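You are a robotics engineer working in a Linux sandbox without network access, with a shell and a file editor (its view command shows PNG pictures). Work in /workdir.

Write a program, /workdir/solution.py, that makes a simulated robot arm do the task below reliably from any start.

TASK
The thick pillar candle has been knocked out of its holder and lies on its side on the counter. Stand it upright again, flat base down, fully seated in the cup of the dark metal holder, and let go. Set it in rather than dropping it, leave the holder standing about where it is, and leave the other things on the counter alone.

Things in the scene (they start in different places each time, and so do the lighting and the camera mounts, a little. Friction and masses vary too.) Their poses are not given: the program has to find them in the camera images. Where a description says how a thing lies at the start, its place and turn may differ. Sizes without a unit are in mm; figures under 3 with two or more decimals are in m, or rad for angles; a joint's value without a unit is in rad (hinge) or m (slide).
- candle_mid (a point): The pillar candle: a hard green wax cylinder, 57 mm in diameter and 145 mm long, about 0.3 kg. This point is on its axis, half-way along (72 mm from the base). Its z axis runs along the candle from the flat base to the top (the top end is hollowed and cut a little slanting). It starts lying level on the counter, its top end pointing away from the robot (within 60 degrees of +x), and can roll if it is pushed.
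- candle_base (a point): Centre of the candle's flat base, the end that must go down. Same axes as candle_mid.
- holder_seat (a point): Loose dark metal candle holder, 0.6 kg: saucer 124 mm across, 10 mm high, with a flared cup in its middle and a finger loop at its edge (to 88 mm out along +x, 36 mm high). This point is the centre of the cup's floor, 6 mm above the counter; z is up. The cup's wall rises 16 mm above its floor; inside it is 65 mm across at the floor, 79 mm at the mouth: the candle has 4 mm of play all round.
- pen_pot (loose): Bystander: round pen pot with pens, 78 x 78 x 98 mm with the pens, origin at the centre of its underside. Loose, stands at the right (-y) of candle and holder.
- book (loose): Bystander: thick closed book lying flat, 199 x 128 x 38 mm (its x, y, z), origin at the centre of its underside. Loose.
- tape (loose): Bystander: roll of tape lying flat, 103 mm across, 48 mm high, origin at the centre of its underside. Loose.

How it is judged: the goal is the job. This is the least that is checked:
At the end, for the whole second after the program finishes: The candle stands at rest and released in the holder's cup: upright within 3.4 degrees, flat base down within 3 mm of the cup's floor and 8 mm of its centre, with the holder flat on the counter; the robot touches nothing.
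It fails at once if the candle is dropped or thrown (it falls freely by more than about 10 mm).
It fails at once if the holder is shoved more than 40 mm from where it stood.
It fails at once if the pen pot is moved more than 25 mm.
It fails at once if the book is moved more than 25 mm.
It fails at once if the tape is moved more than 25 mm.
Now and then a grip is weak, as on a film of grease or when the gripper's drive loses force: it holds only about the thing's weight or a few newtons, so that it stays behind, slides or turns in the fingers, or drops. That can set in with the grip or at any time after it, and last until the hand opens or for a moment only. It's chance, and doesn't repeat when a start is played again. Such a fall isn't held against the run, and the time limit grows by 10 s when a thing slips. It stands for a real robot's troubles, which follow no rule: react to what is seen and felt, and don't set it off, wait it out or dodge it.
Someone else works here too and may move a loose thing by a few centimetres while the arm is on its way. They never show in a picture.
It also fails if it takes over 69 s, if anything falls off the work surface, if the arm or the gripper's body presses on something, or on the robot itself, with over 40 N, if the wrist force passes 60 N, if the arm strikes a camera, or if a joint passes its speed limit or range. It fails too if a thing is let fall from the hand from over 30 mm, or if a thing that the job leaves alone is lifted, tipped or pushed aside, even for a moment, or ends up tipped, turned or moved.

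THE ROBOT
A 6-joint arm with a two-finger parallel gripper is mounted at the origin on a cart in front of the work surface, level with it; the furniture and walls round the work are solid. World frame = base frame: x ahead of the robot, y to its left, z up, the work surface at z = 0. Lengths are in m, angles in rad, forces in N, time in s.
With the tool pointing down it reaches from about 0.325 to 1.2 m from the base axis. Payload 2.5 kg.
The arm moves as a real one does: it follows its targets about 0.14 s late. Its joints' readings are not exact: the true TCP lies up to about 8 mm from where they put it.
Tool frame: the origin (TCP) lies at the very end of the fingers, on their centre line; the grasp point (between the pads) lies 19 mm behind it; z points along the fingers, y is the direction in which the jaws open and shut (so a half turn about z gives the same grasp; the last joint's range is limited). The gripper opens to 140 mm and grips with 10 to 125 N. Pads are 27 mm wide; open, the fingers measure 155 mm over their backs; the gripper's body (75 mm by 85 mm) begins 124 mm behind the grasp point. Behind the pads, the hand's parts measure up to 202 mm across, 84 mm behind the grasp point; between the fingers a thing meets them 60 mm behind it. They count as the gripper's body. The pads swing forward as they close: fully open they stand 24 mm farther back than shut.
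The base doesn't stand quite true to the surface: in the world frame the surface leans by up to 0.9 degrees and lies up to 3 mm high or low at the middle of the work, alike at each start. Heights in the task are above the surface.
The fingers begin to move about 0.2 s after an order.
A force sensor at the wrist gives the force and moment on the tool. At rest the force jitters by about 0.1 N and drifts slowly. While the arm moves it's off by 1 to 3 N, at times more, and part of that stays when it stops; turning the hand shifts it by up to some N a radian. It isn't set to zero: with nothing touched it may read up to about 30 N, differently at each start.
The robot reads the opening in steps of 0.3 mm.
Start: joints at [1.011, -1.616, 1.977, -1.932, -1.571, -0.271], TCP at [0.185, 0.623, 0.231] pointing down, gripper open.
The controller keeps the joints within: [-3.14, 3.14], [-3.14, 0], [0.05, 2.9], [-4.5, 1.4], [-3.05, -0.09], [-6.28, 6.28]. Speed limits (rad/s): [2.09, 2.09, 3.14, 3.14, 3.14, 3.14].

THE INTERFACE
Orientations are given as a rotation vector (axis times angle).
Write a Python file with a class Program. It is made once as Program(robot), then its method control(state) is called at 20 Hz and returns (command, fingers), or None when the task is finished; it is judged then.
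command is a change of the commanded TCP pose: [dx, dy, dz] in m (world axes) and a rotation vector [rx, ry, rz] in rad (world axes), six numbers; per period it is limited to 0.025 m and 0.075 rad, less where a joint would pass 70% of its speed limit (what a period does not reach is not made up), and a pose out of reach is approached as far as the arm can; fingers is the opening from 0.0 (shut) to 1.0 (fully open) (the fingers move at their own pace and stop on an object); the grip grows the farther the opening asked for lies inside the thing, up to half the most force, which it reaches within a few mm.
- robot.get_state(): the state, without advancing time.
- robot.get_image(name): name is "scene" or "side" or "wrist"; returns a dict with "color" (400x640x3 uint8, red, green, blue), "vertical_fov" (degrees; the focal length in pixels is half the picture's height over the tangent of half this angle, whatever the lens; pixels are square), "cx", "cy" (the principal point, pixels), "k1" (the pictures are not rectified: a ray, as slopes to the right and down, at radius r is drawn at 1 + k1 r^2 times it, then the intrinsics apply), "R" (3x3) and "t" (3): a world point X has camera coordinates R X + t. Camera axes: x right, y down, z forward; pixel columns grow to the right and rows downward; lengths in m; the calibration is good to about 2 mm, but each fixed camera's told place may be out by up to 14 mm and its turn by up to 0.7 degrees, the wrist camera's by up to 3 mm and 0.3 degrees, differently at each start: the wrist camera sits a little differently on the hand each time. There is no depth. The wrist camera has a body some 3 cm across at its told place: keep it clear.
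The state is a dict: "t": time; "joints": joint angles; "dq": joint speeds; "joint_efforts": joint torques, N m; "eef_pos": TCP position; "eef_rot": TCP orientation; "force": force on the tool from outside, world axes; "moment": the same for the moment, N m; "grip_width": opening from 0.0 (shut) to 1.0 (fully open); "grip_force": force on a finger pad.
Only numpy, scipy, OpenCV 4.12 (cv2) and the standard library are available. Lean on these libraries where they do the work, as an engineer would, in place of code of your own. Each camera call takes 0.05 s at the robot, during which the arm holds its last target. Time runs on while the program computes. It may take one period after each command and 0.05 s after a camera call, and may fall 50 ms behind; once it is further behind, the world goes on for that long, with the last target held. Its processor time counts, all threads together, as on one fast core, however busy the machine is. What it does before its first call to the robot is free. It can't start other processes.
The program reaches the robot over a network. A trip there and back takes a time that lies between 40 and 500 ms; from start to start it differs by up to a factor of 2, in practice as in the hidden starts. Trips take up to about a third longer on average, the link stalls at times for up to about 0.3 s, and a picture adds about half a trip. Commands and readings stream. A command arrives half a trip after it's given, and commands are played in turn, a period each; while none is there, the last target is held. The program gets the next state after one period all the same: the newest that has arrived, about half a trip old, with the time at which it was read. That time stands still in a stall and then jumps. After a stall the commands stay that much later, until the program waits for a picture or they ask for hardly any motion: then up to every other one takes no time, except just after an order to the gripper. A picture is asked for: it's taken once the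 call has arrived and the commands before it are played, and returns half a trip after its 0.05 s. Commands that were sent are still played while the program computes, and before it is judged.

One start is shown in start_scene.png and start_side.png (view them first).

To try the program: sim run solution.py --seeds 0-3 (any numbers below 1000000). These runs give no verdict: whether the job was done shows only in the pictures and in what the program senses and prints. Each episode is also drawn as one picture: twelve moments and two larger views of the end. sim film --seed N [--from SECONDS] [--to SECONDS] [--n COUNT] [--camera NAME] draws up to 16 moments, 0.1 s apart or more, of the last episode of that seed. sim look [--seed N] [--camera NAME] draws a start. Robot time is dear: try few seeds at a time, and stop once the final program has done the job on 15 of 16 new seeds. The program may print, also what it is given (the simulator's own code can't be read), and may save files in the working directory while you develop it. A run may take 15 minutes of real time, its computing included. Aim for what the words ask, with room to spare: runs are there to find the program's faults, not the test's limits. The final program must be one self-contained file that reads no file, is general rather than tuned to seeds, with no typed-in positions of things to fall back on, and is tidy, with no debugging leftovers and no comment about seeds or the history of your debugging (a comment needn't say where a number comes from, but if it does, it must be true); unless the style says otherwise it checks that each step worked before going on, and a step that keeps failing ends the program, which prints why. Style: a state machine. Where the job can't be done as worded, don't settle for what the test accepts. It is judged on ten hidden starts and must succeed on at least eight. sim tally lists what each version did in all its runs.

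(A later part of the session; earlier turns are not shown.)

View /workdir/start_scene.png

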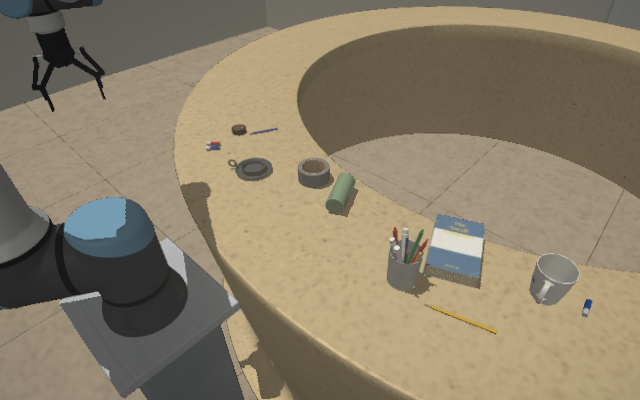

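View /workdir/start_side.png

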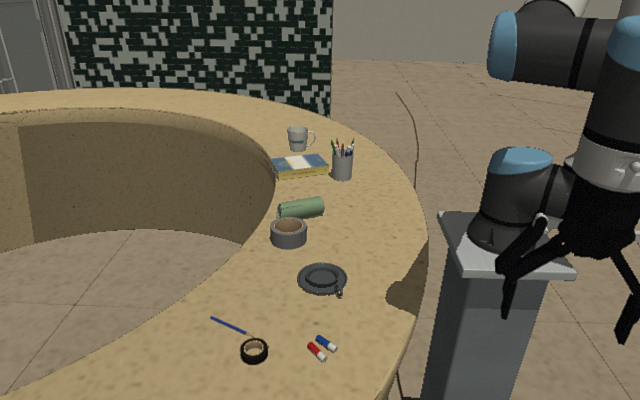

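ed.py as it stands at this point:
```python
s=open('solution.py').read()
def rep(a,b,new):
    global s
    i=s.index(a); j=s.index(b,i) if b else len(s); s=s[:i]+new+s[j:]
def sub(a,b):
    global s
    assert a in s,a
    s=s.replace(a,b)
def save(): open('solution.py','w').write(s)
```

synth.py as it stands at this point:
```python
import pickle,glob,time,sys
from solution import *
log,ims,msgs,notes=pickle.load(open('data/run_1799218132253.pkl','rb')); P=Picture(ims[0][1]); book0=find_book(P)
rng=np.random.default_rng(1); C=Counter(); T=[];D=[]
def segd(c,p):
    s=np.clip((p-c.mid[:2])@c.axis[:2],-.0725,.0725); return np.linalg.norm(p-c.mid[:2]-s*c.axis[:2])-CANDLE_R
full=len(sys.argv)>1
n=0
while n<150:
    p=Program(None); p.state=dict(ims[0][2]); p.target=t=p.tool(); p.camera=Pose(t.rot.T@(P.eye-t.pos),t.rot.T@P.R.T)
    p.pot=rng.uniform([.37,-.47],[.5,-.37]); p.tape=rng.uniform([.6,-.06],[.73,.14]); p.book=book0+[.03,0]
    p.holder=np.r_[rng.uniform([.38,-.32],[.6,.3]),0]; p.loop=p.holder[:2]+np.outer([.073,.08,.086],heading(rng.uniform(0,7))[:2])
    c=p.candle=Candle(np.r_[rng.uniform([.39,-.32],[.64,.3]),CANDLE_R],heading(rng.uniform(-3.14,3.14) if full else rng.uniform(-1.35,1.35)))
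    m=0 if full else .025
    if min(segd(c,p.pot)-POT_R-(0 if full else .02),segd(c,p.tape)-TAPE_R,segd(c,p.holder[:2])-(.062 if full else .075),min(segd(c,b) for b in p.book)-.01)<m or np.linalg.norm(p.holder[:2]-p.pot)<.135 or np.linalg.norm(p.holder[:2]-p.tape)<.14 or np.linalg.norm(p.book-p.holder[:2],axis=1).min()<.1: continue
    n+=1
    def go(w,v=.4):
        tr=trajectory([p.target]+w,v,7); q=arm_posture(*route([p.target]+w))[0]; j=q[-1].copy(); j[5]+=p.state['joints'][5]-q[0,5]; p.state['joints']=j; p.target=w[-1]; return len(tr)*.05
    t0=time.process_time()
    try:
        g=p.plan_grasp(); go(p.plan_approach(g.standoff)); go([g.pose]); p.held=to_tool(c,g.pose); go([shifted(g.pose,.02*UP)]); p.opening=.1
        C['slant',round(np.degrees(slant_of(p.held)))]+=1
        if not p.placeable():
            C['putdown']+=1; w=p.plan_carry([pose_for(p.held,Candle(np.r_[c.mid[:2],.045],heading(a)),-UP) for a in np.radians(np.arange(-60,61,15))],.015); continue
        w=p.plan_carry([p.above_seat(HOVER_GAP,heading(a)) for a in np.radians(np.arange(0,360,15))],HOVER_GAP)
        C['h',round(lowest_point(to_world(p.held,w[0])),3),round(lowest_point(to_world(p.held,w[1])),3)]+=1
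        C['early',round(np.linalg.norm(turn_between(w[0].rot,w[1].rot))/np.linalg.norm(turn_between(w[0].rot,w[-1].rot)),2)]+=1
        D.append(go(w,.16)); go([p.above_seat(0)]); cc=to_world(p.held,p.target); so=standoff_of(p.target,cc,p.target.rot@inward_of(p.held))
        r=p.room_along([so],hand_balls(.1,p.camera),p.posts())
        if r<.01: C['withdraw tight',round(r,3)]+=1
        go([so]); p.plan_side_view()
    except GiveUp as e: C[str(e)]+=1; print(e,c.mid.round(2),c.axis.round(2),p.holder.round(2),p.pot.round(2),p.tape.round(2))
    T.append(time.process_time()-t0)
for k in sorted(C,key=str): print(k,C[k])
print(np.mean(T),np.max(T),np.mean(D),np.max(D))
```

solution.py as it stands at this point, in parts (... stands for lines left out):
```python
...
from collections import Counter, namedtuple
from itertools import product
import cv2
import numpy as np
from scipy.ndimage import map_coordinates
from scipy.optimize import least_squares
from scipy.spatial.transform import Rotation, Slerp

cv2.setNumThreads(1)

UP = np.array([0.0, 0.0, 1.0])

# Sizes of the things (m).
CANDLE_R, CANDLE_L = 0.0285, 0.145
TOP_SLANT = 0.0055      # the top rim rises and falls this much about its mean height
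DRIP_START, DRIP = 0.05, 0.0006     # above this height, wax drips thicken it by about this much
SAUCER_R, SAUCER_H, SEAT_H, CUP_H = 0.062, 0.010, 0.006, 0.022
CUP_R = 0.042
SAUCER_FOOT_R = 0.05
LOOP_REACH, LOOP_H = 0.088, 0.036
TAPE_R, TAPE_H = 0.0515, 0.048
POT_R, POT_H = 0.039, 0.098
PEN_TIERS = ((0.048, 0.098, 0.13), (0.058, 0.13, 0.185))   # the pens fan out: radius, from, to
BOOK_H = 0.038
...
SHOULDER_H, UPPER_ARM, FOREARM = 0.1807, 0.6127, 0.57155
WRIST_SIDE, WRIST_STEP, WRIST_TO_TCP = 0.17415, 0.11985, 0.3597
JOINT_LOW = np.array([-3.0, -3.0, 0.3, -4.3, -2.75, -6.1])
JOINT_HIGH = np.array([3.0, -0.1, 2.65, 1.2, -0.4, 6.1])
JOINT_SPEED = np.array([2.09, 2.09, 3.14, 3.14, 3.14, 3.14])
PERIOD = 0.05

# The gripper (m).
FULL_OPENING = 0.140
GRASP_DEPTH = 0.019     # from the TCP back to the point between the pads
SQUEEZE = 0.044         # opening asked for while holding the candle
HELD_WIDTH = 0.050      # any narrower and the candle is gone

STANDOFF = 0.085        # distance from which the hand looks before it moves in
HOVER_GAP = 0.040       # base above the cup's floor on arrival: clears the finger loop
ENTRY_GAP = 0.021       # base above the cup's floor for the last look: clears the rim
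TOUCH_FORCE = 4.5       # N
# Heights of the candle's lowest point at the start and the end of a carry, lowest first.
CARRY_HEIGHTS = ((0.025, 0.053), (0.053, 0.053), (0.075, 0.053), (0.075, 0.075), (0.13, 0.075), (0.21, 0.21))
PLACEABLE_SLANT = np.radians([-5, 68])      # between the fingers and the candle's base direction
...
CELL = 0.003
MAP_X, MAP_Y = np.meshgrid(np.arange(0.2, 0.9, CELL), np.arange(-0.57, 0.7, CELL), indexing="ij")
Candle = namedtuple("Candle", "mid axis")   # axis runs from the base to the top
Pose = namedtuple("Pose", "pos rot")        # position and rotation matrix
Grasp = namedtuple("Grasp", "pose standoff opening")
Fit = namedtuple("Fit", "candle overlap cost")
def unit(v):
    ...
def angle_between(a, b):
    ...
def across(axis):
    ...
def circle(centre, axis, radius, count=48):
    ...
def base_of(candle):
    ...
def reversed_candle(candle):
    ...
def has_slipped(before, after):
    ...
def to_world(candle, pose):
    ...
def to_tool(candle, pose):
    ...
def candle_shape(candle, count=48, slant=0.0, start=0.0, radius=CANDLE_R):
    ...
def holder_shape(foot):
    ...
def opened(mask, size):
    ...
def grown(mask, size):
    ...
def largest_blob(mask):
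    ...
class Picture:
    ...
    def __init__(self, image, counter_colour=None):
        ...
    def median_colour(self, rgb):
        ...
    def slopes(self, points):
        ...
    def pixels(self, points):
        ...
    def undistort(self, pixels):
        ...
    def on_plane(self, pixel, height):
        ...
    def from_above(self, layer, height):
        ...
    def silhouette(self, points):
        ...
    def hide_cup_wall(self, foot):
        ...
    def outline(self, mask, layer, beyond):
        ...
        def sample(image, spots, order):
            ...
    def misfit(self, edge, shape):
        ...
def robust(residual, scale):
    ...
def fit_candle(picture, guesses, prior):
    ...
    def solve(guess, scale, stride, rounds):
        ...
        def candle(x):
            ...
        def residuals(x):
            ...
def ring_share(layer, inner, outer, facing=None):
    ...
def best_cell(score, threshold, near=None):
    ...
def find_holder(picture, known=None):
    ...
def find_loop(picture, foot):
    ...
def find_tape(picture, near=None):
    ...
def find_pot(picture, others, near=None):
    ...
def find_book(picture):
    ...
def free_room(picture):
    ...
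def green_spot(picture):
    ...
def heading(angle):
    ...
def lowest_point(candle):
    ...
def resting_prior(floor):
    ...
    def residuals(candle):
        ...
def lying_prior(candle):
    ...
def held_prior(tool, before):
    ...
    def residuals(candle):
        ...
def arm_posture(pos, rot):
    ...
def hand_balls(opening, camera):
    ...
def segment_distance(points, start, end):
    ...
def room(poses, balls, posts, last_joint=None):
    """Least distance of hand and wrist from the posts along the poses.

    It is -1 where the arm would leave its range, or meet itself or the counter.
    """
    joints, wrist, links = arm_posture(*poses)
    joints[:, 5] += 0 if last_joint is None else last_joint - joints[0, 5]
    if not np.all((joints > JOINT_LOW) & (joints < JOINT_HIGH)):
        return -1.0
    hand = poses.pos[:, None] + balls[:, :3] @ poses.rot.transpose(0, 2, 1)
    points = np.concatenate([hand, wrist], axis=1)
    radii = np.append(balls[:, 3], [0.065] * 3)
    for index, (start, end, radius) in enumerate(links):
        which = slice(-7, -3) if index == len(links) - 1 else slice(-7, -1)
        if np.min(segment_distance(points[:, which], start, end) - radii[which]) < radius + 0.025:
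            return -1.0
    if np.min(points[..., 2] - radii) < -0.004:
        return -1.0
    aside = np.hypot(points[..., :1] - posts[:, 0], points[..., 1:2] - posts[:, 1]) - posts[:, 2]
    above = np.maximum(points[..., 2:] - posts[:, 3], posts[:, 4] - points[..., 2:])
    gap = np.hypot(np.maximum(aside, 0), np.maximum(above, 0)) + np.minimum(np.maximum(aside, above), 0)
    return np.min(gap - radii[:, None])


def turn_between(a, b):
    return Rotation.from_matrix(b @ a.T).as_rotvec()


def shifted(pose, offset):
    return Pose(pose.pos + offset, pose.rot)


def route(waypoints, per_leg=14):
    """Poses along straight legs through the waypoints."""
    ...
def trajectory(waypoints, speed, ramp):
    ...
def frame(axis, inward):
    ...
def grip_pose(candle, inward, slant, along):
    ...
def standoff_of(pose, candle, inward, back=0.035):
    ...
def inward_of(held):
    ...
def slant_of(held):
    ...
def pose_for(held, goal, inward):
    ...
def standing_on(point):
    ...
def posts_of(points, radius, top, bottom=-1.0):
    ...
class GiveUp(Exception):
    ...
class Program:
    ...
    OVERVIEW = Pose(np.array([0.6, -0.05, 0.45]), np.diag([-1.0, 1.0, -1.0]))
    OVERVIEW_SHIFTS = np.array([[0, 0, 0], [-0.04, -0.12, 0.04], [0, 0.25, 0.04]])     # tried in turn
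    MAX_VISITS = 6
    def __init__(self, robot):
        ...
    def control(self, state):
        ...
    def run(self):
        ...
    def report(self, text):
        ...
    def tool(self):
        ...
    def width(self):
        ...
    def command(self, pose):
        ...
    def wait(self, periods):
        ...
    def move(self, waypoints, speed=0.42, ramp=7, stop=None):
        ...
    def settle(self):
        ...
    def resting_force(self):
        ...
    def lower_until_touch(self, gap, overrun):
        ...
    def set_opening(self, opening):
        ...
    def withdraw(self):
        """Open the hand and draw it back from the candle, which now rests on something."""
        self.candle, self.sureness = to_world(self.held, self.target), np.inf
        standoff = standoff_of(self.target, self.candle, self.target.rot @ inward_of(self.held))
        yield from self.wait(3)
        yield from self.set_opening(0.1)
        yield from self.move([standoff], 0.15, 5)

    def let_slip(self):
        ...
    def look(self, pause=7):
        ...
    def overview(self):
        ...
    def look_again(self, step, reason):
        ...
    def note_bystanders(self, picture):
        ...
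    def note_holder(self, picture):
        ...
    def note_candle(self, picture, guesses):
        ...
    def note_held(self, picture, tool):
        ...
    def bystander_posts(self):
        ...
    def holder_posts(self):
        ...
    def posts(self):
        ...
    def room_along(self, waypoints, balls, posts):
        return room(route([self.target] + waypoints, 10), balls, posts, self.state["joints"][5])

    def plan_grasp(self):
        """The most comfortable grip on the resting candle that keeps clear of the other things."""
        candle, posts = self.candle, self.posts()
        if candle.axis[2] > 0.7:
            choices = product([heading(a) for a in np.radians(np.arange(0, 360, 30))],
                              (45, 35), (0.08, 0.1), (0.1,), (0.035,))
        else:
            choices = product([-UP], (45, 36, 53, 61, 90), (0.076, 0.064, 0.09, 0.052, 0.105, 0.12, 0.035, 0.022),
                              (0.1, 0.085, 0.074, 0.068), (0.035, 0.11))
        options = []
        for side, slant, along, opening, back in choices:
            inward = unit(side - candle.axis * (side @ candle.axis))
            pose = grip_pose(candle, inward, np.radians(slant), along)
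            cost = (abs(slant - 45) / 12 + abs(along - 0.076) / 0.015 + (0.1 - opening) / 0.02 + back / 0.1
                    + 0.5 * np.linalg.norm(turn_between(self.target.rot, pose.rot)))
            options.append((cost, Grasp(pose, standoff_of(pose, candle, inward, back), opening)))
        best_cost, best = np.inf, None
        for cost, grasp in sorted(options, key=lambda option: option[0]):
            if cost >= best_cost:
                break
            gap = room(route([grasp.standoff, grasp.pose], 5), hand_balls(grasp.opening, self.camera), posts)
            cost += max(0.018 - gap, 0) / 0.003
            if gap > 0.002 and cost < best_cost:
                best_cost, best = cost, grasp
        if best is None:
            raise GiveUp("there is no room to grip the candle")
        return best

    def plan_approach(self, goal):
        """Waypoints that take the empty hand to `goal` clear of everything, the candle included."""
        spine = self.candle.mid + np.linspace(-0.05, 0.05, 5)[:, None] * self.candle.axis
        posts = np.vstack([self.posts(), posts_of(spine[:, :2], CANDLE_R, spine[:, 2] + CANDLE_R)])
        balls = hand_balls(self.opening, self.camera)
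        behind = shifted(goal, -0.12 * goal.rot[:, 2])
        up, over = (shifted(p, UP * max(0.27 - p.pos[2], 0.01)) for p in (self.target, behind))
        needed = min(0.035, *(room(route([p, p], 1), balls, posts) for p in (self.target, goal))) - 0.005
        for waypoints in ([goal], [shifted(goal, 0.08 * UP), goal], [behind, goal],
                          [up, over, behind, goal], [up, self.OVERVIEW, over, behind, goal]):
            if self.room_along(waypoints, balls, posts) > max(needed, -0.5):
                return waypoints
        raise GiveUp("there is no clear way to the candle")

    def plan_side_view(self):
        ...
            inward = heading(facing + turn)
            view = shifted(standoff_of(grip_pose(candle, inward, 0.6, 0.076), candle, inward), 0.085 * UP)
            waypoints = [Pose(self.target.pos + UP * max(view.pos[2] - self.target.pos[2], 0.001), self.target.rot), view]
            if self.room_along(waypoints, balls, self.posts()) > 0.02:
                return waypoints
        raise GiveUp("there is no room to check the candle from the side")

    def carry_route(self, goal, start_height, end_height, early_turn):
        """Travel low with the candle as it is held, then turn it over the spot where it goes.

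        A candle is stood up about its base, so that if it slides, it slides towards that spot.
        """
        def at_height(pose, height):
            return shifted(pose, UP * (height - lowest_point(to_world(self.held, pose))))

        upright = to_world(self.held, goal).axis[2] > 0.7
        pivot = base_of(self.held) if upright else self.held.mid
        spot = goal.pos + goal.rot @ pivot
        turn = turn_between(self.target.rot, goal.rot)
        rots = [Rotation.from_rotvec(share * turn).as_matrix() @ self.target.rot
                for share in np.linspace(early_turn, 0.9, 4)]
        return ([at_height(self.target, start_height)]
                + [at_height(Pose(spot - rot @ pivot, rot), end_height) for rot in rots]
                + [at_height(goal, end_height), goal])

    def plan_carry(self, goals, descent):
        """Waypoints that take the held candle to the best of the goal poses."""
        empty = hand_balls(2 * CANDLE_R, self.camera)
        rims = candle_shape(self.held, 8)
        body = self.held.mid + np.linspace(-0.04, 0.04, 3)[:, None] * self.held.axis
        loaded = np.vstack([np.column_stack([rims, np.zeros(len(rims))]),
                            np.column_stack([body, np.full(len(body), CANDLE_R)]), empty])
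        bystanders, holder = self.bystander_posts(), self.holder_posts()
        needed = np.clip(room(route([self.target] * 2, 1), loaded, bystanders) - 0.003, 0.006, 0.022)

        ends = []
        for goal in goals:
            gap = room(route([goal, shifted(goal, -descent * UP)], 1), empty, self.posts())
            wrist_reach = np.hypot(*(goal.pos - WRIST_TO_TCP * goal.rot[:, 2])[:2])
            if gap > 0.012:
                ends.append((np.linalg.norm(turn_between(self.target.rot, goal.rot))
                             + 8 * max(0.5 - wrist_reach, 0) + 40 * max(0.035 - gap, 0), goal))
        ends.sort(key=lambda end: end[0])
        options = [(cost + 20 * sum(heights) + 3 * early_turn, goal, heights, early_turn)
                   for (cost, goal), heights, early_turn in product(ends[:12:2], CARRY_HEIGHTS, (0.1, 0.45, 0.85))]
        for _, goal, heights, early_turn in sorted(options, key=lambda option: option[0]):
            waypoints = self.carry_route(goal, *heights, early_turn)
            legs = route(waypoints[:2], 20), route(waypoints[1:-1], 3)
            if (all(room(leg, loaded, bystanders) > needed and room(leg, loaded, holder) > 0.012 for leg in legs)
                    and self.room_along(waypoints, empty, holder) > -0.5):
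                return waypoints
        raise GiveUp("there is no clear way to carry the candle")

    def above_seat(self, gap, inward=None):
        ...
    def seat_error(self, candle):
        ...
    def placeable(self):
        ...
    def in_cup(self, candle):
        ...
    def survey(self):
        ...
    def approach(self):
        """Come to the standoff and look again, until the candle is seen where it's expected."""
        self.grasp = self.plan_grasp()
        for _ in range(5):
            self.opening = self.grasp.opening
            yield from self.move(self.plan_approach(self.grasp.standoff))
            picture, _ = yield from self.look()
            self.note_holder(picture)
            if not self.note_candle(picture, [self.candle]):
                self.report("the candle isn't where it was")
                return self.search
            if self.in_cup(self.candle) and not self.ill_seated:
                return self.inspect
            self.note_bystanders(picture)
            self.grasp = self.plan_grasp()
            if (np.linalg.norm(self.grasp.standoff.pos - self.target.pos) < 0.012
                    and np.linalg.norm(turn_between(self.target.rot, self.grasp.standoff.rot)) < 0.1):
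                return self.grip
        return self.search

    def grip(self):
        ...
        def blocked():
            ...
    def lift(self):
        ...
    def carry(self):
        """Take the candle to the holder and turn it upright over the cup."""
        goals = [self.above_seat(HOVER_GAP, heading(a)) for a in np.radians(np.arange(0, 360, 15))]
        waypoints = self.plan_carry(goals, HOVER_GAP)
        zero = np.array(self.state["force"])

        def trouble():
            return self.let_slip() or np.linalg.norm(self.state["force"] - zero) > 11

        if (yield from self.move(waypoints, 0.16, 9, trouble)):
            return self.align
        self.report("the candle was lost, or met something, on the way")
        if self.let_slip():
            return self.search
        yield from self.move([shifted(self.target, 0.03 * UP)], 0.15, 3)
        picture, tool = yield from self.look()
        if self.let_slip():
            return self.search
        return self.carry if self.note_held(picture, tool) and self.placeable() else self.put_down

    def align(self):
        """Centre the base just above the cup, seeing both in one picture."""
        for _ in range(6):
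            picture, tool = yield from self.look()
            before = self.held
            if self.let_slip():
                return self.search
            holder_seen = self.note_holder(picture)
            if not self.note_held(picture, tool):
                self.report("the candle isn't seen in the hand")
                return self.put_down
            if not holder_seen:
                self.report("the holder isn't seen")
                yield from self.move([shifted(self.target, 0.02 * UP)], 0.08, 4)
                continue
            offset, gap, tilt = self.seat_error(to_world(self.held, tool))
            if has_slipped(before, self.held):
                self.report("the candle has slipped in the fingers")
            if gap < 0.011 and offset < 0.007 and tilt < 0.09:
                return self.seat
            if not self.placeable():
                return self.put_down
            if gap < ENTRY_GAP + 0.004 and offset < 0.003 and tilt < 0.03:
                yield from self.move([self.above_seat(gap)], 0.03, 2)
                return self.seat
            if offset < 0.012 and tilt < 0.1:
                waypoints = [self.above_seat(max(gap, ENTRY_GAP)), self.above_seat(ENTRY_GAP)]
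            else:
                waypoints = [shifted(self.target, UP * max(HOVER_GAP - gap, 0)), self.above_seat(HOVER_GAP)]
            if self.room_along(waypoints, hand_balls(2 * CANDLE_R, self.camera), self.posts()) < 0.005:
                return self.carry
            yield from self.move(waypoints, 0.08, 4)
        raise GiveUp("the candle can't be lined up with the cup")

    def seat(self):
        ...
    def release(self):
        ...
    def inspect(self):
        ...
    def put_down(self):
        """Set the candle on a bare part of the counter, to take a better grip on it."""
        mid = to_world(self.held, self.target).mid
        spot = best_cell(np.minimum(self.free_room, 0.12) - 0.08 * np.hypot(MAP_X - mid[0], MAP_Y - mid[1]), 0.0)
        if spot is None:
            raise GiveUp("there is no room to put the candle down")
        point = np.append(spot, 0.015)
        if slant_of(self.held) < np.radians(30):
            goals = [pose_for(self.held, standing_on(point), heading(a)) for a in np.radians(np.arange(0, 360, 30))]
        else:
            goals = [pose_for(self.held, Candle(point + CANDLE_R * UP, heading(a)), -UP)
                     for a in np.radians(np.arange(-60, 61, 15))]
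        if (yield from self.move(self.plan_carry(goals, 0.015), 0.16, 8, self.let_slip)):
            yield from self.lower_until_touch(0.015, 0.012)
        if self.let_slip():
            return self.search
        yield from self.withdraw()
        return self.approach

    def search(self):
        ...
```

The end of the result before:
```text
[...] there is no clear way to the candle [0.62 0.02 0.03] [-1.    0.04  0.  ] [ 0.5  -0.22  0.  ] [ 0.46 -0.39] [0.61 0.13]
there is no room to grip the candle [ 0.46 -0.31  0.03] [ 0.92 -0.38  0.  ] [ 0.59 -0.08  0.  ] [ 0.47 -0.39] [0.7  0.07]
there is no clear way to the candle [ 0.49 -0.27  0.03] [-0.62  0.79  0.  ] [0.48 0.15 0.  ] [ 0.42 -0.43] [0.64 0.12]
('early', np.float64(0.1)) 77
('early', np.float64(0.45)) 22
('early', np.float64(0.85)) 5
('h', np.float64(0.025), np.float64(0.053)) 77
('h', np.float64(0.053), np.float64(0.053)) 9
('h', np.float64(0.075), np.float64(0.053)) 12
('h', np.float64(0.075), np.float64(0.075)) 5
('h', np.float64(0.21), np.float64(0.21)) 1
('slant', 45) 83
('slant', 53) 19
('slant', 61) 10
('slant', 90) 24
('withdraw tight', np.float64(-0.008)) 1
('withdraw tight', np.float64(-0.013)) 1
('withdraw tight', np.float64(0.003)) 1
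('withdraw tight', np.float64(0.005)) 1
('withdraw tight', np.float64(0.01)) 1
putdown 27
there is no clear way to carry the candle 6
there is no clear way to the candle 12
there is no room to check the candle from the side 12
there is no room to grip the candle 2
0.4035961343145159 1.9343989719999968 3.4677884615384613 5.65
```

```bash
cd /workdir; export OMP_NUM_THREADS=1; python3 - <<'E'
from ed import *
sub('''def turn_between(''','''def cramp(pose):
    """A cost for poses that draw the wrist close to the robot's base."""
    return 8 * max(0.5 - np.hypot(*(pose.pos - WRIST_TO_TCP * pose.rot[:, 2])[:2]), 0)


def turn_between(''')
sub('''    aside = np.hypot(''','''    low, high = points[..., :2].min(axis=(0, 1)) - 0.18, points[..., :2].max(axis=(0, 1)) + 0.18
    posts = posts[np.all((posts[:, :2] > low) & (posts[:, :2] < high), axis=1)]
    aside = np.hypot(''')
sub("return np.min(gap - radii[:, None])","return np.min(gap - radii[:, None], initial=0.05)")
sub("Least distance of hand and wrist from the posts along the poses.","Least distance of hand and wrist from the posts along the poses, up to 50 mm.")
sub("+ 0.5 * np.linalg.norm(turn_between(self.target.rot, pose.rot)))","+ 0.5 * np.linalg.norm(turn_between(self.target.rot, pose.rot)) + 3 * cramp(pose))")
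rep("    def plan_approach","    def carry_route",'''    def plan_free_move(self, goal):
        """Waypoints that take the empty hand to `goal` clear of everything, or None."""
        spine = self.candle.mid + np.linspace(-0.045, 0.045, 5)[:, None] * self.candle.axis
        posts = np.vstack([self.posts(), posts_of(spine[:, :2], CANDLE_R, spine[:, 2] + CANDLE_R)])
        balls = hand_balls(self.opening, self.camera)
        at_ends = min(room(route([pose, pose], 1), balls, posts) for pose in (self.target, goal))
        needed = max(min(at_ends, 0.035) - 0.005, -0.02)
        behind = shifted(goal, -0.12 * goal.rot[:, 2])
        up, over, over_behind = (shifted(p, UP * max(0.27 - p.pos[2], 0.01)) for p in (self.target, goal, behind))
        for waypoints in ([], [shifted(goal, 0.08 * UP)], [behind], [up, over], [up, over_behind, behind],
                          [up, self.OVERVIEW, over], [up, self.OVERVIEW, over_behind, behind],
                          *([up, Pose(self.OVERVIEW.pos, turn @ self.OVERVIEW.rot), over] for turn in QUARTER_TURNS)):
            if self.room_along(waypoints + [goal], balls, posts) > needed:
                return waypoints + [goal]
        return None

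    def plan_side_view(self):
        """Waypoints to a view of the standing candle from about a quarter turn further round."""
        facing = np.arctan2(*(self.candle.mid - self.target.pos)[1::-1])
        views = []
        for turn, slant in product((75, -75, 55, -55, 110, -110), (35, 22)):
            inward = heading(facing + np.radians(turn))
            grip = grip_pose(standing_on(self.holder), inward, np.radians(slant), 0.076)
            views.append(shifted(grip, 0.15 * UP - (0.09 if slant > 30 else 0.06) * inward))
        balls = hand_balls(self.opening, self.camera)
        for view in sorted(views, key=cramp):
            if room(route([view, view], 1), balls, self.posts()) > 0.02:
                waypoints = self.plan_free_move(view)
                if waypoints is not None:
                    return waypoints
        raise GiveUp("there is no room to check the candle from the side")

    def plan_retreat(self, pose):
        """The pose to draw back to after letting go at `pose`, and the room on the way."""
        candle, inward = to_world(self.held, pose), pose.rot @ inward_of(self.held)
        balls, posts = hand_balls(RELEASE_OPENING, self.camera), self.posts()
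        options = [standoff_of(pose, candle, inward, back) for back in (0.035, 0.07, 0.12)]
        gaps = [min(room(route([pose, option], 4), balls, posts), 0.035) for option in options]
        return options[np.argmax(gaps)], max(gaps)

''')
sub('''            yield from self.move(self.plan_approach(self.grasp.standoff))
''','''            waypoints = self.plan_free_move(self.grasp.standoff)
            if waypoints is None:
                raise GiveUp("there is no clear way to the candle")
            yield from self.move(waypoints)
''')
sub("HELD_WIDTH = 0.050 ","RELEASE_OPENING = 0.09\nHELD_WIDTH = 0.050 ")
sub("UP = np.array([0.0, 0.0, 1.0])\n","UP = np.array([0.0, 0.0, 1.0])\nQUARTER_TURNS = Rotation.from_rotvec(np.outer([1, -1], UP) * np.pi / 2).as_matrix()\n")
sub('''        standoff = standoff_of(self.target, self.candle, self.target.rot @ inward_of(self.held))
''','''        standoff, _ = self.plan_retreat(self.target)
''')
sub("set_opening(0.1)","set_opening(RELEASE_OPENING)")
rep("            gap = room(route([goal, shifted(goal, -descent","        for _, goal, heights",'''            _, gap = self.plan_retreat(shifted(goal, -descent * UP))
            if gap > 0.008:
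                ends.append((np.linalg.norm(turn_between(self.target.rot, goal.rot))
                             + cramp(goal) + 60 * (0.035 - gap), goal))
        options = [(cost + 20 * sum(heights) + 3 * early_turn, goal, heights, early_turn)
                   for (cost, goal), heights, early_turn in product(ends, CARRY_HEIGHTS, (0.1, 0.45, 0.85))]
''')
sub("np.arange(0, 360, 15))]\n        waypoints = self.plan_carry","np.arange(0, 360, 22.5))]\n        waypoints = self.plan_carry")
sub("np.arange(-60, 61, 15)","np.arange(-60, 61, 30)")
save()
t=open('synth.py').read()
t=t.replace("go(p.plan_approach(g.standoff))","p.opening=g.opening; w=p.plan_free_move(g.standoff)\n        if w is None: raise GiveUp('no way')\n        go(w)")
t=t.replace("so=standoff_of(p.target,cc,p.target.rot@inward_of(p.held))","so,r=p.plan_retreat(p.target); p.candle=cc; p.opening=.09").replace("        r=p.room_along([so],hand_balls(.1,p.camera),p.posts())\n","").replace("0,360,15","0,360,22.5").replace("p.plan_side_view()","C['side',len(p.plan_side_view())]+=1")
open('synth.py','w').write(t)
E
python3 synth.py & python3 synth.py 1 > s1.txt; wait; cat s1.txt
```

```text
there is no room to check the candle from the side [0.41 0.14 0.03] [0.92 0.4  0.  ] [ 0.44 -0.16  0.  ] [ 0.39 -0.43] [0.61 0.06]
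there is no room to check the candle from the side [0.46 0.04 0.03] [0.42 0.91 0.  ] [ 0.53 -0.22  0.  ] [ 0.46 -0.42] [ 0.65 -0.01]
('early', np.float64(0.1)) 136
('early', np.float64(0.45)) 10
('early', np.float64(0.85)) 3
('h', np.float64(0.025), np.float64(0.053)) 106
('h', np.float64(0.053), np.float64(0.053)) 17
('h', np.float64(0.075), np.float64(0.053)) 21
('h', np.float64(0.075), np.float64(0.075)) 5
('side', 1) 101
('side', 2) 1
('side', 4) 45
('slant', 45) 127
('slant', 53) 19
('slant', 61) 3
('slant', 90) 1
putdown 1
there is no room to check the candle from the side 2
0.41918830207382507 0.9295321399999992 3.7546979865771815 6.1000000000000005
there is no clear way to carry the candle [0.62 0.19 0.03] [-0.75  0.66  0.  ] [ 0.51 -0.3   0.  ] [ 0.39 -0.42] [0.72 0.02]
there is no clear way to carry the candle [ 0.55 -0.08  0.03] [0.16 0.99 0.  ] [ 0.44 -0.06  0.  ] [ 0.46 -0.45] [ 0.65 -0.06]
there is no room to check the candle from the side [0.41 0.14 0.03] [0.58 0.81 0.  ] [ 0.44 -0.16  0.  ] [ 0.39 -0.43] [0.61 0.06]
there is no clear way to carry the candle [0.6  0.19 0.03] [-0.91  0.4   0.  ] [ 0.41 -0.24  0.  ] [ 0.4  -0.41] [0.67 0.07]
there is no clear way to carry the candle [0.48 0.14 0.03] [0.13 0.99 0.  ] [ 0.42 -0.26  0.  ] [ 0.42 -0.4 ] [ 0.7  -0.06]
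there is no room to check the candle from the side [0.54 0.04 0.03] [-0.45  0.89  0.  ] [ 0.55 -0.31  0.  ] [ 0.42 -0.45] [0.68 0.05]
there is no room to grip the candle [ 0.46 -0.31  0.03] [-0.81  0.59  0.  ] [0.43 0.15 0.  ] [ 0.39 -0.39] [0.63 0.04]
there is no clear way to carry the candle [0.6  0.13 0.03] [-0.98  0.21  0.  ] [0.5  0.27 0.  ] [ 0.44 -0.39] [0.72 0.01]
there is no room to grip the candle [ 0.46 -0.31  0.03] [ 0.92 -0.38  0.  ] [ 0.59 -0.08  0.  ] [ 0.47 -0.39] [0.7  0.07]
('early', np.float64(0.1)) 82
('early', np.float64(0.45)) 24
('early', np.float64(0.85)) 3
('h', np.float64(0.025), np.float64(0.053)) 79
('h', np.float64(0.053), np.float64(0.053)) 13
('h', np.float64(0.075), np.float64(0.053)) 12
('h', np.float64(0.075), np.float64(0.075)) 5
('side', 1) 75
('side', 2) 1
('side', 3) 1
('side', 4) 30
('slant', 45) 85
('slant', 53) 17
('slant', 61) 14
('slant', 90) 32
putdown 35
there is no clear way to carry the candle 5
there is no room to check the candle from the side 2
there is no room to grip the candle 2
0.4854019432413788 2.5285552619999976 3.4522935779816515 5.550000000000001
```

```bash
cd /workdir; export OMP_NUM_THREADS=1; python3 - <<'E'
from ed import *
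sub("def carry_route(self, goal, start_height","def carry_route(self, goal, turn, start_height")
sub("        turn = turn_between(self.target.rot, goal.rot)\n        rots","        rots")
rep("            if gap > 0.008:","            legs = ",'''            short = turn_between(self.target.rot, goal.rot)
            for turn in (short, short - 2 * np.pi * unit(short + 1e-9)):
                if gap > 0.008 and np.linalg.norm(turn) < 4.2:
                    ends.append((np.linalg.norm(turn) + cramp(goal) + 60 * (0.035 - gap), goal, turn))
        options = [(cost + 20 * sum(heights) + 3 * early_turn, goal, turn, *heights, early_turn)
                   for (cost, goal, turn), heights, early_turn in product(ends, CARRY_HEIGHTS, (0.1, 0.4, 0.7))]
        for _, *option in sorted(options, key=lambda option: option[0]):
            waypoints = self.carry_route(*option)
''')
sub("product((75, -75, 55, -55, 110, -110), (35, 22))","product((75, -75, 55, -55, 110, -110, 130, -130), (35, 22))")
sub("0.15 * UP - (0.09 if slant > 30 else 0.06) * inward","0.16 * UP - 0.09 * inward")
save()
E
python3 synth.py & python3 synth.py 1 > s1.txt; wait; cat s1.txt
```

```text
there is no room to check the candle from the side [0.41 0.14 0.03] [0.92 0.4  0.  ] [ 0.44 -0.16  0.  ] [ 0.39 -0.43] [0.61 0.06]
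there is no room to check the candle from the side [0.46 0.09 0.03] [0.84 0.54 0.  ] [ 0.51 -0.26  0.  ] [ 0.38 -0.46] [ 0.61 -0.03]
there is no room to check the candle from the side [0.46 0.04 0.03] [0.42 0.91 0.  ] [ 0.53 -0.22  0.  ] [ 0.46 -0.42] [ 0.65 -0.01]
('early', np.float64(0.1)) 127
('early', np.float64(0.4)) 20
('early', np.float64(0.7)) 2
('h', np.float64(0.025), np.float64(0.053)) 116
('h', np.float64(0.053), np.float64(0.053)) 16
('h', np.float64(0.075), np.float64(0.053)) 11
('h', np.float64(0.075), np.float64(0.075)) 5
('h', np.float64(0.21), np.float64(0.21)) 1
('side', 1) 100
('side', 4) 46
('slant', 45) 127
('slant', 53) 19
('slant', 61) 3
('slant', 90) 1
putdown 1
there is no room to check the candle from the side 3
0.3329634987046981 0.9402460839999982 3.7379194630872488 7.550000000000001
there is no clear way to carry the candle [ 0.55 -0.08  0.03] [0.16 0.99 0.  ] [ 0.44 -0.06  0.  ] [ 0.46 -0.45] [ 0.65 -0.06]
there is no room to check the candle from the side [0.41 0.14 0.03] [0.58 0.81 0.  ] [ 0.44 -0.16  0.  ] [ 0.39 -0.43] [0.61 0.06]
there is no clear way to carry the candle [0.6  0.19 0.03] [-0.91  0.4   0.  ] [ 0.41 -0.24  0.  ] [ 0.4  -0.41] [0.67 0.07]
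there is no clear way to carry the candle [0.48 0.14 0.03] [0.13 0.99 0.  ] [ 0.42 -0.26  0.  ] [ 0.42 -0.4 ] [ 0.7  -0.06]
there is no room to check the candle from the side [0.54 0.04 0.03] [-0.45  0.89  0.  ] [ 0.55 -0.31  0.  ] [ 0.42 -0.45] [0.68 0.05]
there is no room to grip the candle [ 0.46 -0.31  0.03] [-0.81  0.59  0.  ] [0.43 0.15 0.  ] [ 0.39 -0.39] [0.63 0.04]
there is no clear way to carry the candle [0.6  0.13 0.03] [-0.98  0.21  0.  ] [0.5  0.27 0.  ] [ 0.44 -0.39] [0.72 0.01]
there is no room to grip the candle [ 0.46 -0.31  0.03] [ 0.92 -0.38  0.  ] [ 0.59 -0.08  0.  ] [ 0.47 -0.39] [0.7  0.07]
('early', np.float64(0.1)) 79
('early', np.float64(0.4)) 23
('early', np.float64(0.7)) 7
('early', np.float64(0.86)) 1
('h', np.float64(0.025), np.float64(0.053)) 84
('h', np.float64(0.053), np.float64(0.053)) 13
('h', np.float64(0.075), np.float64(0.053)) 7
('h', np.float64(0.075), np.float64(0.075)) 5
('h', np.float64(0.13), np.float64(0.075)) 1
('side', 1) 75
('side', 2) 2
('side', 4) 31
('slant', 45) 85
('slant', 53) 17
('slant', 61) 14
('slant', 90) 32
putdown 35
there is no clear way to carry the candle 4
there is no room to check the candle from the side 2
there is no room to grip the candle 2
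0.40840317660344805 2.237523420999999 3.4445454545454552 5.550000000000001
```

```bash
cd /workdir; export OMP_NUM_THREADS=1; cat > dbg.py <<'E'
exec(open('synth.py').read().split('full=')[0])
np.set_printoptions(precision=2,suppress=True,linewidth=150)
for cm,ax,h,pot,tp in (([.55,-.08],[.16,.99],[.44,-.06],[.46,-.45],[.65,-.06]),([.48,.14],[.13,.99],[.42,-.26],[.42,-.4],[.7,-.06]),([.46,.09],[.84,.54],[.51,-.26],[.38,-.46],[.61,-.03])):
    p=Program(None); p.state=dict(ims[0][2]); p.target=t=p.tool(); p.camera=Pose(t.rot.T@(P.eye-t.pos),t.rot.T@P.R.T)
    p.pot=np.array(pot);p.tape=np.array(tp);p.book=book0+[.03,0];p.holder=np.r_[h,0];c=p.candle=Candle(np.r_[cm,CANDLE_R],unit(np.r_[ax,0]))
    def go(w):
        q=arm_posture(*route([p.target]+w))[0]; j=q[-1].copy(); j[5]+=p.state['joints'][5]-q[0,5]; p.state['joints']=j; p.target=w[-1]
    g=p.plan_grasp(); go(p.plan_free_move(g.standoff)); go([g.pose]); p.held=to_tool(c,g.pose); go([shifted(g.pose,.02*UP)]); print(p.state['joints'],np.degrees(slant_of(p.held)))
    for a in np.arange(0,360,22.5):
        goal=p.above_seat(.04,heading(np.radians(a))); gap=p.plan_retreat(shifted(goal,-.04*UP))[1]
        if gap<0: continue
        tn=turn_between(p.target.rot,goal.rot); w=p.carry_route(goal,tn,.075,.075,.1); q=arm_posture(*route([p.target]+w))[0]; q[:,5]+=p.state['joints'][5]-q[0,5]
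        print(a,round(gap,3),np.linalg.norm(tn).round(2),q.min(0),q.max(0),p.room_along(w,hand_balls(.057,p.camera),p.posts()))
E
python3 dbg.py
```

```text
[-0.18 -1.41  2.36 -2.53 -2.22 -4.74] 53.0
[ 0.31 -1.42  2.26 -2.1  -2.15 -4.18] 53.0
180.0 0.016 2.17 [-0.64 -1.8   1.89 -2.45 -2.16 -6.67] [ 0.31 -1.26  2.51 -1.34 -1.89 -4.18] -1.0
202.5 0.035 2.42 [-0.55 -1.78  2.02 -2.46 -2.23 -6.91] [ 0.31 -1.33  2.52 -1.52 -2.01 -4.18] -1.0
225.0 0.035 2.68 [-0.47 -1.77  2.2  -2.47 -2.4  -7.25] [ 0.31 -1.42  2.52 -1.83 -2.11 -4.18] -1.0
247.5 0.035 2.96 [-0.4  -1.75  2.22 -2.5  -2.49 -7.78] [ 0.31 -1.42  2.53 -1.98 -2.15 -4.18] -1.0
[ 0.07 -1.28  2.04 -1.62 -1.92 -3.51] 45.0
22.5 0.035 1.58 [-1.29 -1.8   1.94 -2.27 -2.07 -4.86] [ 0.07 -1.28  2.53 -1.51 -0.79 -3.51] 0.05
90.0 0.026 1.8 [-1.02 -1.54  1.94 -1.91 -2.07 -5.88] [ 0.07 -1.28  2.06 -1.44 -1.19 -3.51] 0.03411464043689084
112.5 0.035 1.99 [-0.9  -1.49  1.81 -1.85 -2.08 -6.09] [ 0.07 -1.25  2.04 -1.34 -1.38 -3.51] 0.05
135.0 0.035 2.22 [-0.78 -1.45  1.74 -1.81 -2.09 -6.28] [ 0.07 -1.2   2.04 -1.3  -1.57 -3.51] -1.0
157.5 0.035 2.47 [-0.66 -1.41  1.73 -1.76 -2.11 -6.48] [ 0.07 -1.19  2.04 -1.32 -1.75 -3.51] -1.0
180.0 0.035 2.74 [-0.55 -1.38  1.78 -1.73 -2.12 -6.69] [ 0.07 -1.22  2.04 -1.4  -1.92 -3.51] -1.0
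202.5 0.035 3.02 [-0.46 -1.37  1.9  -1.68 -2.15 -6.96] [ 0.07 -1.25  2.04 -1.51 -1.92 -3.51] -1.0
225.0 0.035 2.99 [-0.42 -1.4   1.87 -1.91 -2.28 -3.61] [ 0.07 -1.23  2.08 -1.51 -1.92 -1.03] 0.05
247.5 0.035 2.72 [-0.43 -1.5   1.89 -2.36 -2.36 -3.67] [ 0.07 -1.25  2.28 -1.51 -1.92 -1.51] 0.05
270.0 0.035 2.45 [-0.47 -1.59  1.91 -2.89 -2.29 -3.73] [ 0.07 -1.27  2.47 -1.51 -1.92 -2.08] 0.05
292.5 0.035 2.2 [-0.55 -1.68  1.92 -3.32 -2.11 -3.78] [ 0.07 -1.28  2.62 -1.51 -1.92 -2.63] 0.05
```

```bash
cd /workdir; export OMP_NUM_THREADS=1; python3 - <<'E'
from ed import *
rep("    def carry_route","        def at_height",'''    def carry_route(self, goal, travel_rot, start_height, end_height, early_turn):
        """Travel low, with the hand turned to `travel_rot`, then turn the candle over its spot.

        A candle is stood up about its base, so that if it slides, it slides towards that spot.
        """
''')
rep("        rots = [Rotation","        return ([at_h",'''        rots = Slerp([0, 1], Rotation.from_matrix([travel_rot, goal.rot]))(np.linspace(early_turn, 0.9, 4)).as_matrix()
''')
rep("        ends = []","        for _, *option",'''        axis = self.target.rot @ self.held.axis
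        yaws = np.append(0, np.radians([0, 55, -55]) - np.arctan2(axis[1], axis[0]))
        travel_rots = Rotation.from_rotvec(np.outer(yaws, UP)).as_matrix() @ self.target.rot
        options = []
        for goal in goals:
            _, gap = self.plan_retreat(shifted(goal, -descent * UP))
            if gap < 0.008:
                continue
            for rot in travel_rots:
                cost = (turn_size(self.target.rot, rot) + turn_size(rot, goal.rot)
                        + cramp(goal) + 60 * (0.035 - gap))
                options += [(cost + 20 * sum(heights) + 3 * early_turn, goal, rot, *heights, early_turn)
                            for heights, early_turn in product(CARRY_HEIGHTS, (0.1, 0.6))]
''')
sub('''            if (all(room(leg, loaded, bystanders) > needed and room(leg, loaded, holder) > 0.012 for leg in legs)
                    and self.room_along(waypoints, empty, holder) > -0.5):''','''            if self.room_along(waypoints, empty, holder, 4) > -0.5 and all(
                    room(leg, loaded, bystanders) > needed and room(leg, loaded, holder) > 0.012 for leg in legs):''')
sub('''posts):
        return room(route([self.target] + waypoints, 10)''','''posts, per_leg=12):
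        return room(route([self.target] + waypoints, per_leg)''')
sub('''def shifted(''','''def turn_size(a, b):
    return np.arccos(np.clip((np.sum(a * b) - 1) / 2, -1.0, 1.0))


def shifted(''')
import re
s2=re.sub(r"np\.linalg\.norm\(turn_between\(([^()]*)\)\)",r"turn_size(\1)",__import__('ed').s); __import__('ed').s=s2
sub("110, -110, 130, -130)","110, -110, 130, -130, 40, -40)")
save()
E
python3 synth.py & python3 synth.py 1 > s1.txt; wait; cat s1.txt
```

```text
there is no room to check the candle from the side [0.41 0.14 0.03] [0.92 0.4  0.  ] [ 0.44 -0.16  0.  ] [ 0.39 -0.43] [0.61 0.06]
there is no room to check the candle from the side [0.46 0.04 0.03] [0.42 0.91 0.  ] [ 0.53 -0.22  0.  ] [ 0.46 -0.42] [ 0.65 -0.01]
('early', np.float64(0.1)) 122
('early', np.float64(0.12)) 1
('early', np.float64(0.13)) 1
('early', np.float64(0.14)) 1
('early', np.float64(0.17)) 1
('early', np.float64(0.2)) 1
('early', np.float64(0.21)) 1
('early', np.float64(0.24)) 2
('early', np.float64(0.28)) 1
('early', np.float64(0.29)) 2
('early', np.float64(0.3)) 1
('early', np.float64(0.31)) 1
('early', np.float64(0.33)) 1
('early', np.float64(0.35)) 1
('early', np.float64(0.37)) 1
('early', np.float64(0.4)) 1
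('early', np.float64(0.42)) 2
('early', np.float64(0.43)) 1
('early', np.float64(0.48)) 1
('early', np.float64(0.52)) 2
('early', np.float64(0.53)) 1
('early', np.float64(0.54)) 1
('early', np.float64(0.6)) 1
('early', np.float64(0.66)) 1
('h', np.float64(0.025), np.float64(0.053)) 115
('h', np.float64(0.053), np.float64(0.053)) 14
('h', np.float64(0.075), np.float64(0.053)) 16
('h', np.float64(0.075), np.float64(0.075)) 4
('side', 1) 104
('side', 3) 1
('side', 4) 42
('slant', 45) 127
('slant', 53) 19
('slant', 61) 3
('slant', 90) 1
putdown 1
there is no room to check the candle from the side 2
0.2322130664697985 0.7469103130000008 3.7684563758389262 6.15
there is no clear way to carry the candle [0.62 0.19 0.03] [-0.75  0.66  0.  ] [ 0.51 -0.3   0.  ] [ 0.39 -0.42] [0.72 0.02]
there is no clear way to carry the candle [ 0.55 -0.08  0.03] [0.16 0.99 0.  ] [ 0.44 -0.06  0.  ] [ 0.46 -0.45] [ 0.65 -0.06]
there is no room to check the candle from the side [0.41 0.14 0.03] [0.58 0.81 0.  ] [ 0.44 -0.16  0.  ] [ 0.39 -0.43] [0.61 0.06]
there is no clear way to carry the candle [0.6  0.19 0.03] [-0.91  0.4   0.  ] [ 0.41 -0.24  0.  ] [ 0.4  -0.41] [0.67 0.07]
there is no room to check the candle from the side [0.54 0.04 0.03] [-0.45  0.89  0.  ] [ 0.55 -0.31  0.  ] [ 0.42 -0.45] [0.68 0.05]
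there is no room to grip the candle [ 0.46 -0.31  0.03] [-0.81  0.59  0.  ] [0.43 0.15 0.  ] [ 0.39 -0.39] [0.63 0.04]
there is no clear way to carry the candle [0.6  0.13 0.03] [-0.98  0.21  0.  ] [0.5  0.27 0.  ] [ 0.44 -0.39] [0.72 0.01]
there is no room to grip the candle [ 0.46 -0.31  0.03] [ 0.92 -0.38  0.  ] [ 0.59 -0.08  0.  ] [ 0.47 -0.39] [0.7  0.07]
('early', np.float64(0.1)) 82
('early', np.float64(0.11)) 1
('early', np.float64(0.12)) 1
('early', np.float64(0.18)) 1
('early', np.float64(0.39)) 1
('early', np.float64(0.46)) 1
('early', np.float64(0.48)) 1
('early', np.float64(0.52)) 1
('early', np.float64(0.53)) 1
('early', np.float64(0.56)) 2
('early', np.float64(0.6)) 10
('early', np.float64(0.61)) 1
('early', np.float64(0.68)) 1
('early', np.float64(0.7)) 1
('early', np.float64(0.73)) 2
('early', np.float64(0.77)) 1
('early', np.float64(0.97)) 1
('early', np.float64(0.98)) 1
('h', np.float64(0.025), np.float64(0.053)) 83
('h', np.float64(0.053), np.float64(0.053)) 12
('h', np.float64(0.075), np.float64(0.053)) 8
('h', np.float64(0.075), np.float64(0.075)) 7
('side', 1) 74
('side', 2) 1
('side', 4) 33
('slant', 45) 85
('slant', 53) 17
('slant', 61) 14
('slant', 90) 32
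putdown 35
there is no clear way to carry the candle 4
there is no room to check the candle from the side 2
there is no room to grip the candle 2
0.28465522888793093 1.436686948000002 3.500909090909091 5.550000000000001
```

```bash
cd /workdir; export OMP_NUM_THREADS=1; python3 - <<'E'
from ed import *
sub('''                return waypoints
        raise GiveUp("there is no clear way to carry the candle")''','''                return waypoints
        return None''')
sub('to the best of the goal poses."""','to the best of the goal poses, or None."""')
sub('''HOVER_GAP)
        zero =''','''HOVER_GAP)
        if waypoints is None:
            self.report("there is no clear way to the holder with this grip")
            return self.put_down
        zero =''')
sub('''        if (yield from self.move(self.plan_carry(goals, 0.015), 0.16''','''        waypoints = self.plan_carry(goals, 0.015)
        if waypoints is None:
            raise GiveUp("there is no clear way to put the candle down")
        if (yield from self.move(waypoints, 0.16''')
save()
E
cat > mk.sh <<'E'
mk(){ (cat inj.py; echo "WHEN='$2';DELAY=$3;DUR=$4;EXTRA=$5") > i.py; python3 mkdev.py 1 i.py; cp dev.py $1.py; }
E
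. ./mk.sh; mk fb carry 2.3 2 0.003; mk fc carry 0.9 12 0.006; mk fd carry 2.6 999 0.002
cat > i.py <<'E'
Dev=Program
class Program(Dev):
    first=True
    def plan_grasp(s):
        if not s.first: return super().plan_grasp()
        p=grip_pose(s.candle,-UP,np.pi/2,.076); return Grasp(p,standoff_of(p,s.candle,-UP),.1)
    def put_down(s):
        if not s.first: return (yield from super().put_down())
        s.first=False
        yield from s.move([Pose(s.target.pos,Rotation.from_rotvec([0,0,-2.4]).as_matrix()@s.target.rot)])
        yield from s.lower_until_touch(.02,.01)
        yield from s.withdraw()
        return s.search
E
python3 mkdev.py 1 i.py; cp dev.py fe.py
sim run fb.py --seeds 101 > o1 & sim run fc.py --seeds 104 > o2 & sim run fd.py --seeds 15 > o3 & sim run fe.py --seeds 25 > o4; wait; cat o1 o2 o3 o4
```

```text
seed 101: ran (30.52 s, 1.34 s of it while the program computed)
  peaks (forces smoothed over 0.04 s; joint_speed as a share of its limit): {'wrist_N': 15.36, 'joint_speed': 0.54}
  printed:
    data/run_1799219864667216.pkl
    [  0.0 s] survey
       candle True ([537.2, -8.1, 27.1], [0.813, 0.583, 0.0], inf)
       holder [449.5 137.6  -1.9]
    [  3.1 s] approach
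       candle True ([535.2, -6.9, 25.0], [0.81, 0.587, 0.002], 81.3)
    [  5.1 s] grip
       candle True ([536.9, -6.2, 28.0], [0.808, 0.589, 0.001], 81.3)
    [  7.9 s] lift
       held True [52.1 -0.6 34.5] 44.6 0.004 world base [477.9 -49.   46.7]
    [  9.1 s] carry
    INJECT 11.3833
    [ 12.5 s] align
       holder [449.3 140.3   4.5]
       held True [54.6 -6.1 58. ] 55.3 0.023 world base [449.5 152.9  25.8]
    [ 13.2 s] the candle has slipped in the fingers
       holder [448.9 140.2   4.4]
       held True [53.5 -7.3 65.6] 50.5 0.041 world base [447.5 147.   46.9]
       holder [449.  140.5   4.4]
       held True [53.3 -7.4 64.2] 50.1 0.047 world base [449.2 139.3  32.3]
    [ 16.4 s] seat
    [ 21.3 s] support felt 0.2 mm above the height expected
    [ 21.3 s] release
    [ 22.8 s] inspect
       holder [447.8 140.9   4.1]
       candle True ([444.8, 150.8, 82.0], [0.016, 0.002, 1.0], inf)
       holder [446.3 138.6   3.5]
       candle True ([442.6, 140.6, 80.4], [-0.003, 0.007, 1.0], inf)
    [ 28.9 s] the candle stands 2.1 mm off the cup's centre, tilted 0.9 degrees
    [ 28.9 s] done: the candle stands in the holder
seed 101 drawn, picture: /workdir/pics/film_25_101.png
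1 run
seed 104: ran (25.71 s, 1.2 s of it while the program computed)
  peaks (forces smoothed over 0.04 s; joint_speed as a share of its limit): {'wrist_N': 13.53, 'joint_speed': 0.54}
  printed:
    data/run_1799219864670781.pkl
    [  0.0 s] survey
       candle True ([528.5, 45.6, 27.9], [0.578, -0.816, 0.0], inf)
       holder [ 5.160e+02 -1.762e+02  1.000e-01]
    [  3.1 s] approach
       candle True ([525.8, 47.6, 24.6], [0.582, -0.813, 0.001], 57.8)
    [  5.2 s] grip
       candle True ([525.9, 45.6, 27.7], [0.58, -0.815, 0.001], 57.8)
    [  7.9 s] lift
       held True [52.3 -1.  33.6] 44.8 -0.003 world base [483.8 104.5  47.1]
    [  9.1 s] carry
    INJECT 9.9917
    [ 11.0 s] the candle was lost, or met something, on the way
    [ 12.0 s] search
       holder [ 4.857e+02 -2.046e+02  2.000e-01]
       candle False False
    [ 14.5 s] the candle can't be made out
    [ 14.5 s] search
       holder [ 484.5 -204.    -3.2]
    [ 16.2 s] the candle isn't seen
    [ 16.2 s] search
       holder [ 487.5 -205.7    0. ]
    [ 18.4 s] the candle isn't seen
    [ 18.4 s] search
       holder [ 485.8 -204.4    0.7]
       candle False False
    [ 20.2 s] the candle can't be made out
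    [ 20.2 s] search
       holder [ 484.7 -203.7   -2.1]
    [ 22.0 s] the candle isn't seen
    [ 22.0 s] search
       holder [ 4.875e+02 -2.060e+02 -4.000e-01]
    [ 24.2 s] the candle isn't seen
    [ 24.2 s] giving up: step 'search' keeps failing
seed 104 drawn, picture: /workdir/pics/film_26_104.png
1 run
seed 15: ran (24.91 s, 1.0 s of it while the program computed)
  peaks (forces smoothed over 0.04 s; joint_speed as a share of its limit): {'wrist_N': 9.57, 'joint_speed': 0.54}
  printed:
    data/run_1799219864533519.pkl
    [  0.0 s] survey
       candle True ([581.9, 85.5, 26.7], [0.564, -0.826, 0.0], inf)
       holder [ 504.8 -305.2   -5.8]
    [  3.0 s] approach
       candle True ([574.9, 89.5, 25.1], [0.572, -0.82, 0.002], 56.4)
    [  5.1 s] grip
       candle True ([572.6, 87.2, 28.6], [0.565, -0.825, 0.001], 56.4)
    [  7.7 s] lift
       held True [49.7 -3.8 37.6] 44.8 0.001 world base [530.8 146.2  42.9]
    [  8.8 s] carry
    INJECT 11.4083
    [ 13.5 s] align
       holder [ 500.  -296.4    4.4]
       held True [50.2 -4.  37.7] 45.0 0.003 world base [ 504.4 -304.7   39.3]
       holder [ 500.1 -296.2    4.5]
       held True [50.2 -3.7 36.2] 45.0 -0.002 world base [ 500.  -295.1   32. ]
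    [ 15.4 s] seat
    [ 19.2 s] support felt -0.4 mm above the height expected
    [ 19.2 s] release
    [ 20.7 s] inspect
       holder [ 500.4 -296.1    5.6]
       candle True ([499.2, -297.9, 83.3], [-0.009, 0.001, 1.0], inf)
       holder [ 499.1 -292.2    3.3]
       candle True ([499.2, -291.8, 81.0], [-0.003, -0.01, 1.0], inf)
    [ 23.4 s] the candle stands 1.1 mm off the cup's centre, tilted 0.9 degrees
    [ 23.4 s] done: the candle stands in the holder
seed 15 drawn, picture: /workdir/pics/film_23_15.png
1 run
seed 25: ran (53.06 s, 1.64 s of it while the program computed)
  peaks (forces smoothed over 0.04 s; joint_speed as a share of its limit): {'wrist_N': 17.96, 'joint_speed': 0.54}
  printed:
    data/run_1799219864687743.pkl
    [  0.0 s] survey
       candle True ([542.4, 118.5, 26.8], [0.833, -0.553, 0.0], inf)
       holder [ 403.2 -208.1    1.2]
    [  2.9 s] approach
       candle True ([543.6, 119.8, 29.0], [0.835, -0.551, -0.001], 83.3)
    [  4.9 s] grip
       candle True ([543.0, 117.6, 30.9], [0.833, -0.553, -0.001], 83.3)
    [  7.5 s] lift
       held True [ 75.7  -2.3 -17.8] 90.3 -0.005 world base [481.9 157.8  50.5]
    [  8.5 s] put_down
    [ 15.8 s] search
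       holder [ 403.4 -208.1    2. ]
       candle True ([549.3, 113.0, 28.4], [-0.989, -0.149, 0.0], 4.0)
    [ 19.6 s] approach
       holder [ 403.5 -199.7    2.9]
       candle True ([549.8, 121.1, 28.0], [-0.989, -0.15, 0.0], 54.0)
    [ 23.1 s] grip
       candle True ([549.6, 123.5, 29.7], [-0.989, -0.148, -0.0], 54.0)
    [ 25.8 s] lift
       held True [ 75.7  -2.4 -17.4] 90.1 -0.001 world base [620.7 134.3  49. ]
    [ 26.9 s] put_down
    [ 33.4 s] approach
       candle True ([544.2, 125.3, 25.7], [0.502, -0.865, 0.01], inf)
    [ 35.0 s] grip
       candle True ([543.3, 122.6, 28.8], [0.507, -0.862, 0.005], inf)
    [ 37.5 s] lift
       held True [52.3 -3.  33.7] 44.9 0.007 world base [506.1 185.1  47.5]
    [ 38.5 s] carry
    [ 42.2 s] align
       holder [ 401.7 -201.1    5.6]
       held True [52.8 -2.8 33.7] 45.2 0.006 world base [ 403.7 -199.3   48.2]
       holder [ 401.9 -201.     5.7]
       held True [53.  -2.6 32.5] 45.6 0.005 world base [ 402.1 -200.2   33. ]
    [ 44.0 s] seat
    [ 47.5 s] support felt 0.5 mm above the height expected
    [ 47.5 s] release
    [ 49.0 s] inspect
       holder [ 402.2 -200.9    5.2]
       candle True ([401.4, -200.5, 82.3], [-0.005, 0.004, 1.0], inf)
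       holder [ 400.8 -197.2    2.5]
       candle True ([404.5, -198.3, 81.4], [-0.012, -0.011, 1.0], inf)
    [ 51.6 s] the candle stands 0.9 mm off the cup's centre, tilted 1.0 degrees
    [ 51.6 s] done: the candle stands in the holder
seed 25 drawn, picture: /workdir/pics/film_24_25.png
1 run
```

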